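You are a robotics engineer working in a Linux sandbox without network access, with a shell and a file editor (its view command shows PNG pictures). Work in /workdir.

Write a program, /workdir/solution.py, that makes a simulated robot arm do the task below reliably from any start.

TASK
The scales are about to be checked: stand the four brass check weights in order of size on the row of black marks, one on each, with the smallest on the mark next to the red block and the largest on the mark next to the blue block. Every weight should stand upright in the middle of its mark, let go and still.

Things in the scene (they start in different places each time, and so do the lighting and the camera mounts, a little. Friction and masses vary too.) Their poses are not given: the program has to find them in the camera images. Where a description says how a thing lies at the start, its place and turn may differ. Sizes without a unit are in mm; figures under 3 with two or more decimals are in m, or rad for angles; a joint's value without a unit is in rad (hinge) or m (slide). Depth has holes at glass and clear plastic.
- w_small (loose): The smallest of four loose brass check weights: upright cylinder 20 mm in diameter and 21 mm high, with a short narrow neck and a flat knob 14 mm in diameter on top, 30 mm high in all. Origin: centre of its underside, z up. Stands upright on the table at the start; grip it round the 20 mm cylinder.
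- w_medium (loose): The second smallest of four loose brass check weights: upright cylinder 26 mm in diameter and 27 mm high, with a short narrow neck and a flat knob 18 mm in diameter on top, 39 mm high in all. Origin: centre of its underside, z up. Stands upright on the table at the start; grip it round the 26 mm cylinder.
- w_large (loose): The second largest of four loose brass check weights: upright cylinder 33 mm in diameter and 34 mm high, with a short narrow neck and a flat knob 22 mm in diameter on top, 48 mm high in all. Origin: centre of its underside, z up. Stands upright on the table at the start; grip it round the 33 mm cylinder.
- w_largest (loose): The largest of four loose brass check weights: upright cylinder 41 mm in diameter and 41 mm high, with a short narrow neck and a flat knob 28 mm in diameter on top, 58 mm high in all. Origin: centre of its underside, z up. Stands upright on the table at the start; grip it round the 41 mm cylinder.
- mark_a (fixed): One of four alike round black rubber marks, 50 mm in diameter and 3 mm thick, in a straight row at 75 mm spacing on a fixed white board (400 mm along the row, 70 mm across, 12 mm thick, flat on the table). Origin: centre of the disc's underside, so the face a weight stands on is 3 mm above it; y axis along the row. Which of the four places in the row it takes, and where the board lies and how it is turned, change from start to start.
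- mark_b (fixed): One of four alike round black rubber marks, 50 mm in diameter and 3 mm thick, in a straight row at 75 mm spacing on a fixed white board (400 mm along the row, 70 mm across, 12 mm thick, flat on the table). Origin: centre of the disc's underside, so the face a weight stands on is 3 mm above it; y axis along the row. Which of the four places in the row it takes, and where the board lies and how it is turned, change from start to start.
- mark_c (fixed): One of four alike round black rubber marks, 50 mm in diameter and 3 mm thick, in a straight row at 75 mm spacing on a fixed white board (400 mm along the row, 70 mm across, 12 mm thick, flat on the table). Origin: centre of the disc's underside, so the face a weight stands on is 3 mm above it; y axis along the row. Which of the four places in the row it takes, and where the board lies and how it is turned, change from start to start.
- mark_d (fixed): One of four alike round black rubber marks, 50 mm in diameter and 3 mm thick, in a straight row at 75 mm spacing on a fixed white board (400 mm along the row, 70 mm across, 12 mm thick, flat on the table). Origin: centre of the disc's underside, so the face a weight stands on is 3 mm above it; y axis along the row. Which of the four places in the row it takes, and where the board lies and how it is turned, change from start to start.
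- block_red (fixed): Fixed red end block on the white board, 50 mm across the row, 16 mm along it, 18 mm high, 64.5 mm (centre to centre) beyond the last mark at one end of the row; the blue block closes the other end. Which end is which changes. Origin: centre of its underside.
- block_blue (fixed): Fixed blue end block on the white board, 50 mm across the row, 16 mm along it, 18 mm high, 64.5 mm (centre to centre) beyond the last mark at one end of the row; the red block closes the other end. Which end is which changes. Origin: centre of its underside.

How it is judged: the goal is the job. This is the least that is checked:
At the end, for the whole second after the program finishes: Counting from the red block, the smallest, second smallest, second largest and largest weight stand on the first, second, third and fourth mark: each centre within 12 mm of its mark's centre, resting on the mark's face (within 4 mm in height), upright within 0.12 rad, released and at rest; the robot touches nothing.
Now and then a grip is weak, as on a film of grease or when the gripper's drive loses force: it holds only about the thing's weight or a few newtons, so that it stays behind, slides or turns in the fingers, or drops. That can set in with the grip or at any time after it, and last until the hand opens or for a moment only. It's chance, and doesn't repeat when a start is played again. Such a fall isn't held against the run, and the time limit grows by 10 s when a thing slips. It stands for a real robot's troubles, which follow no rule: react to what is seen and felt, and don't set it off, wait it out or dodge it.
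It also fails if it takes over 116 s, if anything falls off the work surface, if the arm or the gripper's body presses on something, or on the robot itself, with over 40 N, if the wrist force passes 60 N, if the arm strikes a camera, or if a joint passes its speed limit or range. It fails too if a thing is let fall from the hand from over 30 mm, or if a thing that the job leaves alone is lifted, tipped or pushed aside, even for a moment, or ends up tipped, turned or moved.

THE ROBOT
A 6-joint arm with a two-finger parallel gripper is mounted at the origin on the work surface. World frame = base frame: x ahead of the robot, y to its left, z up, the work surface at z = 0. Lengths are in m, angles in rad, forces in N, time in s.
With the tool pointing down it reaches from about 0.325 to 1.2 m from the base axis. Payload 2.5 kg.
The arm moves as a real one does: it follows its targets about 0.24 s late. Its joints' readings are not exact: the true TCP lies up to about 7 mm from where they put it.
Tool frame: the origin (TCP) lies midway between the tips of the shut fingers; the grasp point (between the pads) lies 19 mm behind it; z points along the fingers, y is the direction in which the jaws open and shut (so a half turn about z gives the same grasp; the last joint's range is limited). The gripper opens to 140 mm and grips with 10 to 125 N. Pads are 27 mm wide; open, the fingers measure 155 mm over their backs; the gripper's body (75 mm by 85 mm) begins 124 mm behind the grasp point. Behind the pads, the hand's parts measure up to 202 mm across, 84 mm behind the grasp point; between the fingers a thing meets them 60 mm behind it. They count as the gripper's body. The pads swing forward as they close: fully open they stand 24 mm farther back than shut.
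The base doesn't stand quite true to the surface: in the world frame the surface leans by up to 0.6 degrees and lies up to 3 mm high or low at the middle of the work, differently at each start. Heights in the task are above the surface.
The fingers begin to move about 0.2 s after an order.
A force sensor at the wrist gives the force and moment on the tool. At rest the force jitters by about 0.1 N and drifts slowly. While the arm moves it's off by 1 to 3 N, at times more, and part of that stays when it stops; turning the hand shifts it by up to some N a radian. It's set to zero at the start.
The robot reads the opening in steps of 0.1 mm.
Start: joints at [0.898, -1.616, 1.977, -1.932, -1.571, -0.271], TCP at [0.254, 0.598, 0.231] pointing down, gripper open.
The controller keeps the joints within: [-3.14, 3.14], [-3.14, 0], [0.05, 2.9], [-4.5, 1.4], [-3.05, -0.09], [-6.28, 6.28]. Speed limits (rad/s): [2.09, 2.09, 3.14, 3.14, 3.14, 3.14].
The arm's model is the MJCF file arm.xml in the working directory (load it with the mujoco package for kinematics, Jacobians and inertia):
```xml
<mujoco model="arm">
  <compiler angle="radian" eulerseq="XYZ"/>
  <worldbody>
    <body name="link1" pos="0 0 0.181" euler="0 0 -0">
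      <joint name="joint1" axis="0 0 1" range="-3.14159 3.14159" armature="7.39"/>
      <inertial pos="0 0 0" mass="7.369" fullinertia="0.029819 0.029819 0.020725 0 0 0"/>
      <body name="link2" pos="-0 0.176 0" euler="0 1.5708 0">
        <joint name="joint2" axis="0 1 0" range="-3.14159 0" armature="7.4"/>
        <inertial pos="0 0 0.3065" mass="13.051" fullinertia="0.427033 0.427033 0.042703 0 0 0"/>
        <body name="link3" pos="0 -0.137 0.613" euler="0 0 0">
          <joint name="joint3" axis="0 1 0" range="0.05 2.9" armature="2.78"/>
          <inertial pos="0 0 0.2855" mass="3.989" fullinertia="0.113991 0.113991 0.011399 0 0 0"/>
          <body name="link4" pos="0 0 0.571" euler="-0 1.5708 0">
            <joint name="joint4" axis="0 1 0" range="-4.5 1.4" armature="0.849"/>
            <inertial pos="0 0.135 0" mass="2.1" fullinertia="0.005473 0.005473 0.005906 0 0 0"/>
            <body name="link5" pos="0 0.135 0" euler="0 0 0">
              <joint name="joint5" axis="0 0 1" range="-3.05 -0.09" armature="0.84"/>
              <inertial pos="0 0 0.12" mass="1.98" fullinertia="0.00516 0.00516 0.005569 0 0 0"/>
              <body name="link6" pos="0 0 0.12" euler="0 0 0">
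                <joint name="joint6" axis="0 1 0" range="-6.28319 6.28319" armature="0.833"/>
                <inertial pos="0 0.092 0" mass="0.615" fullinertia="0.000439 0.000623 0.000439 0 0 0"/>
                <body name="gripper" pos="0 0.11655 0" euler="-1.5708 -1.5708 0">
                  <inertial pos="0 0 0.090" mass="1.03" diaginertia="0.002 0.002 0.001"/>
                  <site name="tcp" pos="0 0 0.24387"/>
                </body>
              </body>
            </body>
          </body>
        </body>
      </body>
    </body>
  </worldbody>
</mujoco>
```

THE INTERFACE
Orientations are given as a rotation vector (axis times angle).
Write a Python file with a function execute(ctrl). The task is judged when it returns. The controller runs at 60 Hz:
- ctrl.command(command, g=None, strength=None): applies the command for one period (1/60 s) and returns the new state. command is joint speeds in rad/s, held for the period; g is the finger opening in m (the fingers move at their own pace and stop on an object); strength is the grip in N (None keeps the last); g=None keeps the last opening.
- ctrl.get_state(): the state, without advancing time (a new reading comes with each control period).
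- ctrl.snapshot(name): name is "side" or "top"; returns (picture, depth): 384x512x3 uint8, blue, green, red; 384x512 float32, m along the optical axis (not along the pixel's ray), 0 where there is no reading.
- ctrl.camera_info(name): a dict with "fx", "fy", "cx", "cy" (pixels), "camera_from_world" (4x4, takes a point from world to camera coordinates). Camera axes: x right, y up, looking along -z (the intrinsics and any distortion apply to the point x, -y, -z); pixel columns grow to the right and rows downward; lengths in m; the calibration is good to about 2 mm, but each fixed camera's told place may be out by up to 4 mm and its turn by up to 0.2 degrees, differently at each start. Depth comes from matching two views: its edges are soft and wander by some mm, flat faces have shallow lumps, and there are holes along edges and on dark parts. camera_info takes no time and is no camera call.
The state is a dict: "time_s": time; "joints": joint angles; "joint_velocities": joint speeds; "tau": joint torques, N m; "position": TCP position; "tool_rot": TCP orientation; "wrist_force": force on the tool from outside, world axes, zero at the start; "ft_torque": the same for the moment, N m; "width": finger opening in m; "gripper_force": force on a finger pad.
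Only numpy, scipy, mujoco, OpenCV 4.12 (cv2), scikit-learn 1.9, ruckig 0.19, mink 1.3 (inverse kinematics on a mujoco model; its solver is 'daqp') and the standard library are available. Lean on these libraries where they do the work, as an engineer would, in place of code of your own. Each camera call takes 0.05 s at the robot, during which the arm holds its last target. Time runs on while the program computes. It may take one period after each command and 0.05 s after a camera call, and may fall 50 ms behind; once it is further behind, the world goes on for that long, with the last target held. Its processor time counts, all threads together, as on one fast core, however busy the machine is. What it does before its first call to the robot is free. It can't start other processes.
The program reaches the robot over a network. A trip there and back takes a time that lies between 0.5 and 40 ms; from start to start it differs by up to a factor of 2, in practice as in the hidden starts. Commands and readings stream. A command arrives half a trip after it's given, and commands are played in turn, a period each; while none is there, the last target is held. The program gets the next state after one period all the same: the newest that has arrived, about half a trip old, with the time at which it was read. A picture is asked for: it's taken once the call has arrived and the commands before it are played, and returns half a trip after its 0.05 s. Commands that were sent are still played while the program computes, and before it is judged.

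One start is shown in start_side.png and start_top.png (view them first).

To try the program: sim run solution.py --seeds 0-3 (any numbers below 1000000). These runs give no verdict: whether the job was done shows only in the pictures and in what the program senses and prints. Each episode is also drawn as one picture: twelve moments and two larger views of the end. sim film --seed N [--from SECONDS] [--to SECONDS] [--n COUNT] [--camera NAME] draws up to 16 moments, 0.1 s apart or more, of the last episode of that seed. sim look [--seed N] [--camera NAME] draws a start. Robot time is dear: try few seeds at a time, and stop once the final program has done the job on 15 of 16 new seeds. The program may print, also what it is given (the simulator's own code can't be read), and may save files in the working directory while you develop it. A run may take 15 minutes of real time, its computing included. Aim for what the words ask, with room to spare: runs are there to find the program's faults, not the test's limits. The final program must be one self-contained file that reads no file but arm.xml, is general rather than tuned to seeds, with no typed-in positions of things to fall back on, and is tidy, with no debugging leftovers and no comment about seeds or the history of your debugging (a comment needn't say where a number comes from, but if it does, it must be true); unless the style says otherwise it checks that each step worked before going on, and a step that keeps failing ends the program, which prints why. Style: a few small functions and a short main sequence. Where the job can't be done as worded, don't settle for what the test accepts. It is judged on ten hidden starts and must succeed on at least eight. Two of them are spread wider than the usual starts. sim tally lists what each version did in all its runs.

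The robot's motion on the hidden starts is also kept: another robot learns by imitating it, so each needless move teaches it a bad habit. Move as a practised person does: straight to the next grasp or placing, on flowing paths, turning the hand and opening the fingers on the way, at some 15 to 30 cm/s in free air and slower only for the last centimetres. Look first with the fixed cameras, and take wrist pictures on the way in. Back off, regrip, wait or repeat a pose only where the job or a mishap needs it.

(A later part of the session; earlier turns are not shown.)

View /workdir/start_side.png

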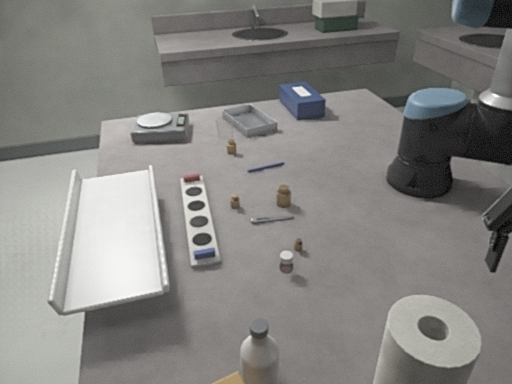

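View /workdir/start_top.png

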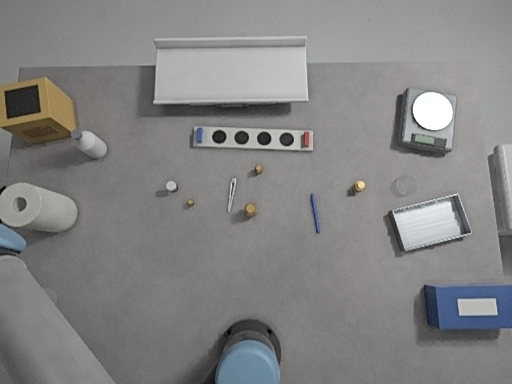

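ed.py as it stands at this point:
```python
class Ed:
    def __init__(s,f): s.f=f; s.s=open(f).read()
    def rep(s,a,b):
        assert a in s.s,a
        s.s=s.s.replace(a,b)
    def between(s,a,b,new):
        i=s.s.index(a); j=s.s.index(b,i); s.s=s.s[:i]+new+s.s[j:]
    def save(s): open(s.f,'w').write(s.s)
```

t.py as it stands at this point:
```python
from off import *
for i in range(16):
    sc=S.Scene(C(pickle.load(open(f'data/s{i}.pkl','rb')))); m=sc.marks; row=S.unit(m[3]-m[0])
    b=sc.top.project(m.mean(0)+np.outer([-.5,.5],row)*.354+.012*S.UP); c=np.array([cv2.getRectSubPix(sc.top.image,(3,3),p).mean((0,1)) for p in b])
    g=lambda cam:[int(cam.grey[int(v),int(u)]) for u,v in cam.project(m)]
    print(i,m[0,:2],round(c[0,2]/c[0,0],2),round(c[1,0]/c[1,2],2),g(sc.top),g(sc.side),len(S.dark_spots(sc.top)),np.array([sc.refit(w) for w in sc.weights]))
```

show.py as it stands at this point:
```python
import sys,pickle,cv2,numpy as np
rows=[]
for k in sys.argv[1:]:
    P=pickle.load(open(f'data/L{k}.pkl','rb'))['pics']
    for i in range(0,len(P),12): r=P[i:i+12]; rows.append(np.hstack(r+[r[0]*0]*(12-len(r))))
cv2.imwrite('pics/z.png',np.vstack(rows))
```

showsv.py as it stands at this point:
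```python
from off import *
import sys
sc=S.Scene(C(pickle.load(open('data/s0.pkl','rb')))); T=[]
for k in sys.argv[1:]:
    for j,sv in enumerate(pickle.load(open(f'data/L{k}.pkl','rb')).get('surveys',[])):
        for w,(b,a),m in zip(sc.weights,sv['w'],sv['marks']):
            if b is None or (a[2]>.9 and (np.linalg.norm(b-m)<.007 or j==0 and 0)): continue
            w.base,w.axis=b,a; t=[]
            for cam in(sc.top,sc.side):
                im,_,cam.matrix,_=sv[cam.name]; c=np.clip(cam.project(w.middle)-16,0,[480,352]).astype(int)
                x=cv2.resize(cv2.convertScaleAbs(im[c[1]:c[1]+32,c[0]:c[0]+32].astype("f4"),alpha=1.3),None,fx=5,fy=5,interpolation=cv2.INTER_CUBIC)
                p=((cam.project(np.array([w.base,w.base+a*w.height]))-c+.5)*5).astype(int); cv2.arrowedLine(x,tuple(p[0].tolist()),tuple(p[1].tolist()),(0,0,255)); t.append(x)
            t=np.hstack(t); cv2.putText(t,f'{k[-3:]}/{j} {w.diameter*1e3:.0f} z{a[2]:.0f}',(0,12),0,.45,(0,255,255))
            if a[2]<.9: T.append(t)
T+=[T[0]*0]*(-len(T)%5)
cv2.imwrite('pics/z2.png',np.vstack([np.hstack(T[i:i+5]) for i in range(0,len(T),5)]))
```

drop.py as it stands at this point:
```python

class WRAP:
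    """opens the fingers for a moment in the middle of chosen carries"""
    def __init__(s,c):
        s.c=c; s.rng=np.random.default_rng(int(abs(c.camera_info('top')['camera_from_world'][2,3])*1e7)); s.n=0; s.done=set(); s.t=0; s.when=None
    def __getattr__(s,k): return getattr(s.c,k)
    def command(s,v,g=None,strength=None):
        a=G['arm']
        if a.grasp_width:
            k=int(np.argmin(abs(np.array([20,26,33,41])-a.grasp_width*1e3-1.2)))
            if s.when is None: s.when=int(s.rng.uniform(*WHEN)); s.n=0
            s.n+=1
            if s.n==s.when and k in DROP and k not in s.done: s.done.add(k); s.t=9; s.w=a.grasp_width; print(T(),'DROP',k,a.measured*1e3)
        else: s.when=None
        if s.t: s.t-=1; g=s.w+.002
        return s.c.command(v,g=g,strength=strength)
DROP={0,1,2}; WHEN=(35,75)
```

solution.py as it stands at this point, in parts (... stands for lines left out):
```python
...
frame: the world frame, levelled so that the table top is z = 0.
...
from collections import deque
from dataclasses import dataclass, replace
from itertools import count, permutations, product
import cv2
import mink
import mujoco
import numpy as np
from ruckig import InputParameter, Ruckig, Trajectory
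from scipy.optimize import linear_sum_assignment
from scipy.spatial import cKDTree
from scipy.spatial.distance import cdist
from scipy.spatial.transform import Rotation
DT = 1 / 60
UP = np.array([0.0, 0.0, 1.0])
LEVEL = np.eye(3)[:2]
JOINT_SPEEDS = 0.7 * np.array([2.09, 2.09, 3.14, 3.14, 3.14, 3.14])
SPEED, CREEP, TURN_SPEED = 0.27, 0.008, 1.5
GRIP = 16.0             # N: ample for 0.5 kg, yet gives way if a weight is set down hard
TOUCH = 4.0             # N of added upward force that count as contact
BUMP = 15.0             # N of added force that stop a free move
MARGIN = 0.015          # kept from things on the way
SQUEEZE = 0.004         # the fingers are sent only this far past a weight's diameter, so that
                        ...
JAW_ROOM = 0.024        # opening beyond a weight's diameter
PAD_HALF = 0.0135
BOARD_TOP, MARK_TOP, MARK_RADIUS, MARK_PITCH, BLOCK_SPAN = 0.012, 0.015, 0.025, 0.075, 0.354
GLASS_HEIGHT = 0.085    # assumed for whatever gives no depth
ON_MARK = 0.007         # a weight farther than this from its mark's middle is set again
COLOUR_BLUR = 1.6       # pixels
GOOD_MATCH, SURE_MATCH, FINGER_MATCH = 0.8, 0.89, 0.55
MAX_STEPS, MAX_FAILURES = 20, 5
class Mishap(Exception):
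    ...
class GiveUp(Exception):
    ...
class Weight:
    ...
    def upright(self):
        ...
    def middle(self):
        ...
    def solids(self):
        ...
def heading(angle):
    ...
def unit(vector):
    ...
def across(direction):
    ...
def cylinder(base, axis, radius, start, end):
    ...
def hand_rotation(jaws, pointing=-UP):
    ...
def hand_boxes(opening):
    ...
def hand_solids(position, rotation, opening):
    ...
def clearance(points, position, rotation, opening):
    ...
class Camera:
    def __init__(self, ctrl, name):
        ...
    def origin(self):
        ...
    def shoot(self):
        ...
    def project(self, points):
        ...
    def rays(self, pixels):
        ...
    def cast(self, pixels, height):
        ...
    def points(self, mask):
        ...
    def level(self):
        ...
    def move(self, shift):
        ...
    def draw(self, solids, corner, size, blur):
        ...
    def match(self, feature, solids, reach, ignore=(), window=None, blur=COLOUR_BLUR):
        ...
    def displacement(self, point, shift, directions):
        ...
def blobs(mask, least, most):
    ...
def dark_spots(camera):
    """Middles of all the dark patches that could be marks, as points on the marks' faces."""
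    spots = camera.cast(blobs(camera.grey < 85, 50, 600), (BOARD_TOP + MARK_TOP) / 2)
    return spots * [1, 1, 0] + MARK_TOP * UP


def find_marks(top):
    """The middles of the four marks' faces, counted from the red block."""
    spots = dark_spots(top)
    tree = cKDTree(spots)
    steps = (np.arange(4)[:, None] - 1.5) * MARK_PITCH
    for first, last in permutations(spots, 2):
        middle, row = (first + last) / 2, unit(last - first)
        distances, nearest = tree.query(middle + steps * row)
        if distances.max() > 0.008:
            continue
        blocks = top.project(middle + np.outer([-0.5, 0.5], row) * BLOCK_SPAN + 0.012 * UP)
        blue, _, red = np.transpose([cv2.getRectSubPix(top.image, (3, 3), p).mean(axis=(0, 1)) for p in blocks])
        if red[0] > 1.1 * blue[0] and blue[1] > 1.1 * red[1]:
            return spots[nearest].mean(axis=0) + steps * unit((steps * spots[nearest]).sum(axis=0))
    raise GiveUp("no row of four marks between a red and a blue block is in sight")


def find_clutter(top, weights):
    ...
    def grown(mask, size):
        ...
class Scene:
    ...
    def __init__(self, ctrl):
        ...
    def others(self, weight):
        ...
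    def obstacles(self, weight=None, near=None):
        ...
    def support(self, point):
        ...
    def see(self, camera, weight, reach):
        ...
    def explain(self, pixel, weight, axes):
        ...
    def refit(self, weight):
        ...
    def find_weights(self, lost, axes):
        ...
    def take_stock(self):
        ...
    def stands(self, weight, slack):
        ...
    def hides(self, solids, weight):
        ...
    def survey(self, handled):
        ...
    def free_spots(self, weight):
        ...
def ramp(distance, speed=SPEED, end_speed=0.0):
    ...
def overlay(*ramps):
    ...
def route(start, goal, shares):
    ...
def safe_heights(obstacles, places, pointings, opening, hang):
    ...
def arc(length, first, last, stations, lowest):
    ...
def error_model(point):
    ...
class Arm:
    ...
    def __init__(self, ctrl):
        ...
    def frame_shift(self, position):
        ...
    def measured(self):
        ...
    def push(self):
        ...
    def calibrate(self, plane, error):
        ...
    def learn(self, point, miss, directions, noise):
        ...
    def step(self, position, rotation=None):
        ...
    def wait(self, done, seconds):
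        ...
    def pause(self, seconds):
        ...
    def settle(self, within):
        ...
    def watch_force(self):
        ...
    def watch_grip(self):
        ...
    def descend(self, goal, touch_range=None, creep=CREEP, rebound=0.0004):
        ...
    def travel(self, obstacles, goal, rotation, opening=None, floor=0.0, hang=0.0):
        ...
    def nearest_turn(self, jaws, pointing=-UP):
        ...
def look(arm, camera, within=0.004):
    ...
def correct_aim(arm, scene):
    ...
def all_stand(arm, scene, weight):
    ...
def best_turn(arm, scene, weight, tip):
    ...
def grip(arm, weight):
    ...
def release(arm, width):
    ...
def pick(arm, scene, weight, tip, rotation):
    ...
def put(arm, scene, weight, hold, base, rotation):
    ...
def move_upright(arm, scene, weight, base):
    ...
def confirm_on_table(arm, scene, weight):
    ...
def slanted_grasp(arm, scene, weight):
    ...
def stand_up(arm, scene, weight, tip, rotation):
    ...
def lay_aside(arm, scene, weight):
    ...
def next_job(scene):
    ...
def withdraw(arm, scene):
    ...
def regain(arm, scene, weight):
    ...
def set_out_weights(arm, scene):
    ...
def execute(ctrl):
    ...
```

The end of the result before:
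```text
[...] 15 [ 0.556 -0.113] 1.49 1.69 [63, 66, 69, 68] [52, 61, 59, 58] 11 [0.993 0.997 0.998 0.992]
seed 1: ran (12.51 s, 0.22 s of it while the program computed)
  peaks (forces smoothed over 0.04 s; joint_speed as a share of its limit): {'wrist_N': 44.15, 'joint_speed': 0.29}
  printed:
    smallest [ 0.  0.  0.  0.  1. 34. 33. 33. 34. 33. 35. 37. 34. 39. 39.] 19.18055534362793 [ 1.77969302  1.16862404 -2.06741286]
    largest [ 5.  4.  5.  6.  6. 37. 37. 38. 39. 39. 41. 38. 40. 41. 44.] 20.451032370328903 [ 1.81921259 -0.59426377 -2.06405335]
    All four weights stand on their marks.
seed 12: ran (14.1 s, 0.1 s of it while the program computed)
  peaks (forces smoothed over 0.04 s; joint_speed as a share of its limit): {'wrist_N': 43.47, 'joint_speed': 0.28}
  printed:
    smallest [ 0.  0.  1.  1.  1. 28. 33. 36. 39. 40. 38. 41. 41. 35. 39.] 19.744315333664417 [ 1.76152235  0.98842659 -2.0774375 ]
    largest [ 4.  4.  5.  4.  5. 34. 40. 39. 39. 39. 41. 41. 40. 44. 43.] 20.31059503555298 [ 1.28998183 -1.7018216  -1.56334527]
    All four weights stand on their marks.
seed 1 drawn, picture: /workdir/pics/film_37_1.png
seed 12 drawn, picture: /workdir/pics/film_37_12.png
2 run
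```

```bash
cd /workdir; python - <<'E'
from ed import Ed
e=Ed('solution.py')
e.rep("    spots = camera.cast(blobs(camera.grey < 85, 50, 600), (BOARD_TOP + MARK_TOP) / 2)","    around = cv2.morphologyEx(camera.grey, cv2.MORPH_CLOSE, np.ones((25, 25)))\n    spots = camera.cast(blobs(camera.grey < 0.6 * around, 50, 600), (BOARD_TOP + MARK_TOP) / 2)")
e.rep("    spots = dark_spots(top)\n","    spots = dark_spots(top)\n")
e.rep('''        middle, row = (first + last) / 2, unit(last - first)
''','''        if abs(np.linalg.norm(last - first) - 3 * MARK_PITCH) > 0.012:
            continue
        middle, row = (first + last) / 2, unit(last - first)
''')
e.save()
E
cat >> t.py <<'E'
    from scipy.spatial import cKDTree
    r=lambda cam:(np.array([cam.grey[int(v),int(u)]/cv2.morphologyEx(cam.grey,cv2.MORPH_CLOSE,np.ones((25,25)))[int(v),int(u)] for u,v in cam.project(m)]).max().round(2), (cKDTree(S.dark_spots(cam)).query(m)[0]*1e3).round(1))
    print('    ',r(sc.top),r(sc.side))
E
OMP_NUM_THREADS=1 timeout 600 python t.py | grep '^  '; sed -i 's/DROP={0,1,2}/DROP={0,1}/; s/WHEN=(35,75)/WHEN=(40,70)/' drop.py; cat solution.py instr.py drop.py > dev.py; timeout 900 sim run dev.py --seeds 20-22 | tee out.txt; K=$(awk '/^ *KEY/{print $2}' out.txt); python show.py $K; python showsv.py $K
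```

```text
     (np.float32(0.3), array([0.2, 0.2, 0.2, 0.1])) (np.float32(0.27), array([0.3, 0.1, 0.6, 0.4]))
     (np.float32(0.24), array([0.4, 0.2, 0.2, 0.4])) (np.float32(0.27), array([0. , 0.4, 0.2, 0.2]))
     (np.float32(0.2), array([0.5, 0.1, 0.1, 0.3])) (np.float32(0.25), array([0.2, 0.1, 0.5, 0.5]))
     (np.float32(0.34), array([0.4, 0.3, 0.1, 0.4])) (np.float32(0.28), array([0.2, 0.2, 0.2, 0.4]))
     (np.float32(0.27), array([0.4, 0.2, 0.3, 0.4])) (np.float32(0.37), array([0.8, 0.4, 0.4, 0.8]))
     (np.float32(0.27), array([0.2, 0.3, 0.3, 0.2])) (np.float32(0.27), array([0.2, 0.1, 0.1, 0.8]))
     (np.float32(0.3), array([0.6, 0.3, 0.3, 0.7])) (np.float32(0.26), array([0.5, 0.2, 0.2, 0.9]))
     (np.float32(0.36), array([0.2, 0.1, 0.4, 0.3])) (np.float32(0.24), array([1.2, 0.1, 0.1, 0.2]))
     (np.float32(0.25), array([0.1, 0.2, 0.2, 0.2])) (np.float32(0.37), array([0.9, 0.2, 0.2, 0.9]))
     (np.float32(0.29), array([0.1, 0.1, 0.2, 0.1])) (np.float32(0.36), array([1.1, 0.2, 0.2, 0.7]))
     (np.float32(0.28), array([0.4, 0.4, 0.1, 0.3])) (np.float32(0.4), array([0.7, 0.1, 0.1, 1. ]))
     (np.float32(0.29), array([0.6, 0.1, 0.1, 0.7])) (np.float32(0.37), array([0.7, 0.3, 0.3, 0.3]))
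     (np.float32(0.3), array([0.4, 0.1, 0.1, 0.5])) (np.float32(0.35), array([1.2, 0.2, 0.2, 0.6]))
     (np.float32(0.36), array([0.6, 0.1, 0.1, 0.4])) (np.float32(0.25), array([0.4, 0.4, 0.2, 0.3]))
     (np.float32(0.3), array([0.4, 0.2, 0.2, 0.2])) (np.float32(0.28), array([0.5, 0. , 0. , 0.2]))
     (np.float32(0.35), array([0.3, 0.2, 0.1, 0.2])) (np.float32(0.29), array([0.5, 0.1, 0.1, 0.5]))
seed 20: ran (98.72 s, 1.18 s of it while the program computed)
  peaks (forces smoothed over 0.04 s; joint_speed as a share of its limit): {'wrist_N': 23.72, 'joint_speed': 0.49}
  printed:
      9.2 move_upright 41 err [ 0.9 -0.1 -0.1 -0.2]   F[-0.4  0. ]0.83 H[ 0.8 -0.3]0.96 touch 3.3/9.0 C[0.1 0.3]0.97
     16.1 move_upright 33 err [ 0.7 -0.5  0.6 -0.3]   F[ 0.  -0.7]0.85 H[ 1.7 -0.2]0.93 touch 3.5/9.0 C[-2.9  0.3]0.97
    16.1 s, second largest weight: the second largest weight does not stand where it was put
     20.8 DROP 1 [473.  231.9  54.6]
     21.4 move_upright 26 err [ 0.7 -2.3  2.4  7.5] UNSTEADY  C[-2.2  0.2]0.96 C[0.  0.5]0.98 F[ 1.4 -0.9]0.79
    21.4 s, second smallest weight: the weight slipped out of the fingers
     24.5 survey [([399.0, -334.0, -0.0], [0.0, 0.0, 1.0]), ([445.0, 193.0, 13.0], [0.94, -0.34, 0.0]), ([676.0, 56.0, 15.0], [0.0, 0.0, 1.0]), ([670.0, 129.0, 15.0], [0.0, 0.0, 1.0])]
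     38.3 lay_aside 26 err [ 0.6 -2.3  2.6  8. ]   C[-4.5 -4.5]0.07 F[ 0.6 -0.3]0.84 touch 14.0/22.0 H[-3.1 -1.6]0.80 touch 15.9/18.0 H[0.4 0.2]0.98
     49.4 stand_up 26 err [ 0.7 -2.3  2.6  7.8]   F[-0.3 -0.1]0.80 touch 7.1/22.0 H[ 1.4 -4.8]0.77 touch 12.0/18.0 H[ 0.9 -0.2]0.98
     55.5 move_upright 26 err [ 0.9 -2.   2.6  6.6]   F[-0.7 -0.3]0.90 H[0.2 1. ]0.95 touch 4.5/9.4 C[0.2 1.2]0.93 C[-0.1  0. ]0.97 C[0.3 0.5]0.98
     60.4 DROP 0 [ 472.5 -271.2   61.8]
     61.0 move_upright 20 err [ 1.6 -2.5  4.1 10. ] UNSTEADY  F[-0.7 -0.9]0.76
    61.0 s, smallest weight: the weight slipped out of the fingers
     65.2 survey [([543.0, -188.0, 10.0], [-0.98, 0.17, 0.0]), ([670.0, -19.0, 15.0], [0.0, 0.0, 1.0]), ([675.0, 56.0, 15.0], [0.0, 0.0, 1.0]), ([670.0, 129.0, 15.0], [0.0, 0.0, 1.0])]
     77.9 lay_aside 20 err [ 1.6 -2.5  4.1 10. ]   C[-4.5 -4.5]0.08 F[0.7 6.3]0.90 touch 4.7/22.0 H[-0.3  1.2]0.63 touch 7.9/18.0 H[-0.4  0.3]0.98
     87.4 stand_up 20 err [ 1.6 -2.5  4.1  9.9]   F[ 0. -0.]0.84 touch 6.0/22.0 H[0.8 0.3]0.96 touch 1.5/9.0 H[-0.  0.]0.97
     93.4 move_upright 20 err [ 1.9 -2.6  4.3 10.7]   F[-0.4  0.1]0.78 H[0.6 0.4]0.95 touch 3.5/9.0 C[0.1 1.4]0.93 C[-0.2  1.2]0.96 C[0.2 0.6]0.97 C[0.2 0.6]0.98
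    All four weights stand on their marks.
     94.3  C[0.1 1. ]0.96 C[-0.1  1.3]0.96 C[-0.   0.4]0.97 C[0.3 0.5]0.98
    FINAL [ 1.5 -0.3] 0.97 [-0.3  1.6] 0.98 [6.  1.4] 0.99 [ 0.2 -0.2] 0.99
    KEY 11014410
seed 21: ran (84.32 s, 1.65 s of it while the program computed)
  peaks (forces smoothed over 0.04 s; joint_speed as a share of its limit): {'wrist_N': 40.88, 'joint_speed': 0.53}
  printed:
      8.7 move_upright 41 err [-2.2 -0.2  0.8  8.2]   F[3.4 0.7]0.84 H[-0.1  0.4]0.97 touch 3.3/9.0 C[0.3 1. ]0.96
     12.7 move_upright 33 err [-1.5 -0.8  0.3  9.6] UNSTEADY  F[-0.3  0.4]0.71
    12.7 s, second largest weight: the weight slipped out of the fingers
     19.0 move_upright 33 err [-1.5 -0.8  0.2  9.6]   C[-0.6  0.5]0.97 C[0.1 1. ]0.96 F[-0.   0.1]0.74 H[ 0.5 -0. ]0.92 touch 4.0/9.0 C[-0.   0.7]0.98
     23.8 DROP 1 [ 505.5 -293.    96. ]
     24.4 move_upright 26 err [-1.5 -0.8  0.2  9.6] UNSTEADY  F[0.2 0.3]0.52
    24.4 s, second smallest weight: the weight slipped out of the fingers
     28.0 survey [([420.0, 184.0, -0.0], [0.0, 0.0, 1.0]), ([565.0, -195.0, 13.0], [0.98, 0.17, 0.0]), ([621.0, 13.0, 15.0], [0.0, 0.0, 1.0]), ([610.0, -62.0, 15.0], [0.0, 0.0, 1.0])]
     42.8 stand_up 26 err [-1.4 -0.8  0.2 10. ]   C[-3.1 -4.5]0.47 F[-0.4  1.3]0.70 touch 7.7/22.0 H[ 1.9 -2.3]0.61 touch 12.3/18.0 H[0.8 0.6]0.99
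     46.4 move_upright 26 err [-1.1 -0.7 -0.1 10.7] UNSTEADY  F[-0.3  0.7]0.84
    46.4 s, second smallest weight: the weight slipped out of the fingers
     52.8 move_upright 26 err [-1.2 -0.8 -0.2 10.4]   C[0.1 0.7]0.98 C[0.5 0.7]0.98 C[0.9 4. ]0.98 F[ 0.2 -0.1]0.77 H[0.2 0.2]0.96 touch 4.2/9.0 C[0.1 0.1]0.97
     57.0 DROP 0 [518.3 174.   79.9]
     57.6 move_upright 20 err [-1.2 -0.3  0.1 10.8] UNSTEADY  F[0.4 0.3]0.71
    57.6 s, smallest weight: the weight slipped out of the fingers
     60.9 survey [([593.0, 163.0, 10.0], [-1.0, 0.0, 0.0]), ([632.0, 85.0, 15.0], [0.0, 0.0, 1.0]), ([620.0, 13.0, 15.0], [0.0, 0.0, 1.0]), ([609.0, -62.0, 15.0], [0.0, 0.0, 1.0])]
     73.4 stand_up 20 err [-1.3 -0.4  0.1 10.9]   C[-4.5 -4.5]0.03 F[0.3 0.4]0.89 touch 6.6/22.0 H[-1.8 -1.4]0.91 touch 4.8/9.0 H[0.5 0.5]0.98
     79.7 move_upright 20 err [-1.4 -0.9  0.1 11.1]   F[ 0.2 -0.6]0.67 H[-0.1  1.1]0.97 touch 4.3/9.3 C[0.2 1.1]0.94
    All four weights stand on their marks.
     80.6  C[0.2 1.1]0.96 C[0.6 0.6]0.96
    FINAL [0.4 1.5] 0.88 [ 1.4 -1.6] 0.97 [1.3 0.1] 0.99 [ 1.7 -0.2] 0.99
    KEY 10810046
seed 22: ran (68.93 s, 1.0 s of it while the program computed)
  peaks (forces smoothed over 0.04 s; joint_speed as a share of its limit): {'wrist_N': 21.47, 'joint_speed': 0.47}
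  printed:
     10.4 move_upright 41 err [-0.1 -0.4  0.7 -2.1]   F[ 0.1 -0.5]0.83 H[2.5 0. ]0.98 touch 3.7/9.0 C[-0.1  0.2]0.99
     17.2 move_upright 33 err [-2.2 -1.6  2.6  6.3]   F[ 2.3 -2.2]0.85 H[0.5 0.1]0.98 touch 3.7/9.0 C[-0.1 -0.7]0.98 C[0.1 0.1]0.98
     21.4 DROP 1 [649.8 -54.2  69.6]
     22.1 move_upright 26 err [-2.6 -2.1  2.8  6. ] UNSTEADY  F[ 0.2 -0.4]0.89 H[1.7 6.8]0.97
    22.1 s, second smallest weight: the weight slipped out of the fingers
     26.1 survey [([468.0, 292.0, -0.0], [0.0, 0.0, 1.0]), ([673.0, -25.0, 15.0], [0.0, 0.0, 1.0]), ([671.0, 52.0, 15.0], [0.0, 0.0, 1.0]), ([670.0, 128.0, 15.0], [0.0, 0.0, 1.0])]
     30.7 DROP 0 [492.  250.1  72.1]
     31.4 move_upright 20 err [-3.3 -3.4  3.7  9.6] UNSTEADY  C[2.1 4.5]0.12 F[ 1.2 -1.1]0.77
    31.4 s, smallest weight: the weight slipped out of the fingers
     34.4 survey [([500.0, 173.0, 10.0], [-0.94, 0.34, 0.0]), ([673.0, -25.0, 15.0], [0.0, 0.0, 1.0]), ([671.0, 52.0, 15.0], [0.0, 0.0, 1.0]), ([670.0, 128.0, 15.0], [0.0, 0.0, 1.0])]
     46.2 lay_aside 20 err [-3.3 -3.4  3.7  9.7]   C[-4.5  4.5]0.07 F[ 0.3 -0. ]0.90 touch 6.5/22.0 H[-3.3  1.6]0.87 touch 9.5/18.0 H[-0.   0.3]0.99
     57.3 stand_up 20 err [-3.5 -3.5  3.7 10.1]   F[ 0.8 -0.1]0.82 touch 7.6/22.0 H[ 0.9 -4.9]0.82 touch 12.8/18.0 H[ 0.7 -0.5]0.99
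     63.5 move_upright 20 err [-3.2 -3.4  3.8  9.3]   F[-0.7 -0.3]0.93 H[0.5 1.1]0.97 touch 4.6/9.8 C[-0.2  1.1]0.97 C[-0.2  0.2]0.98 C[-0.2  1.7]0.98 C[0.6 0.3]0.99
    All four weights stand on their marks.
     64.4  C[-0.2  1.3]0.98 C[-0.3  0.3]0.98 C[-0.2  1.7]0.98 C[0.6 0.3]0.99
    FINAL [1.9 2.4] 0.98 [-2.9 -2.7] 0.97 [-1.2 -0.7] 0.98 [ 1.4 -0.1] 0.99
    KEY 10665726
seed 20 drawn, picture: /workdir/pics/film_40_20.png
seed 21 drawn, picture: /workdir/pics/film_40_21.png
seed 22 drawn, picture: /workdir/pics/film_40_22.png
3 run
```

View /workdir/pics/z.png

View /workdir/pics/film_40_21.png

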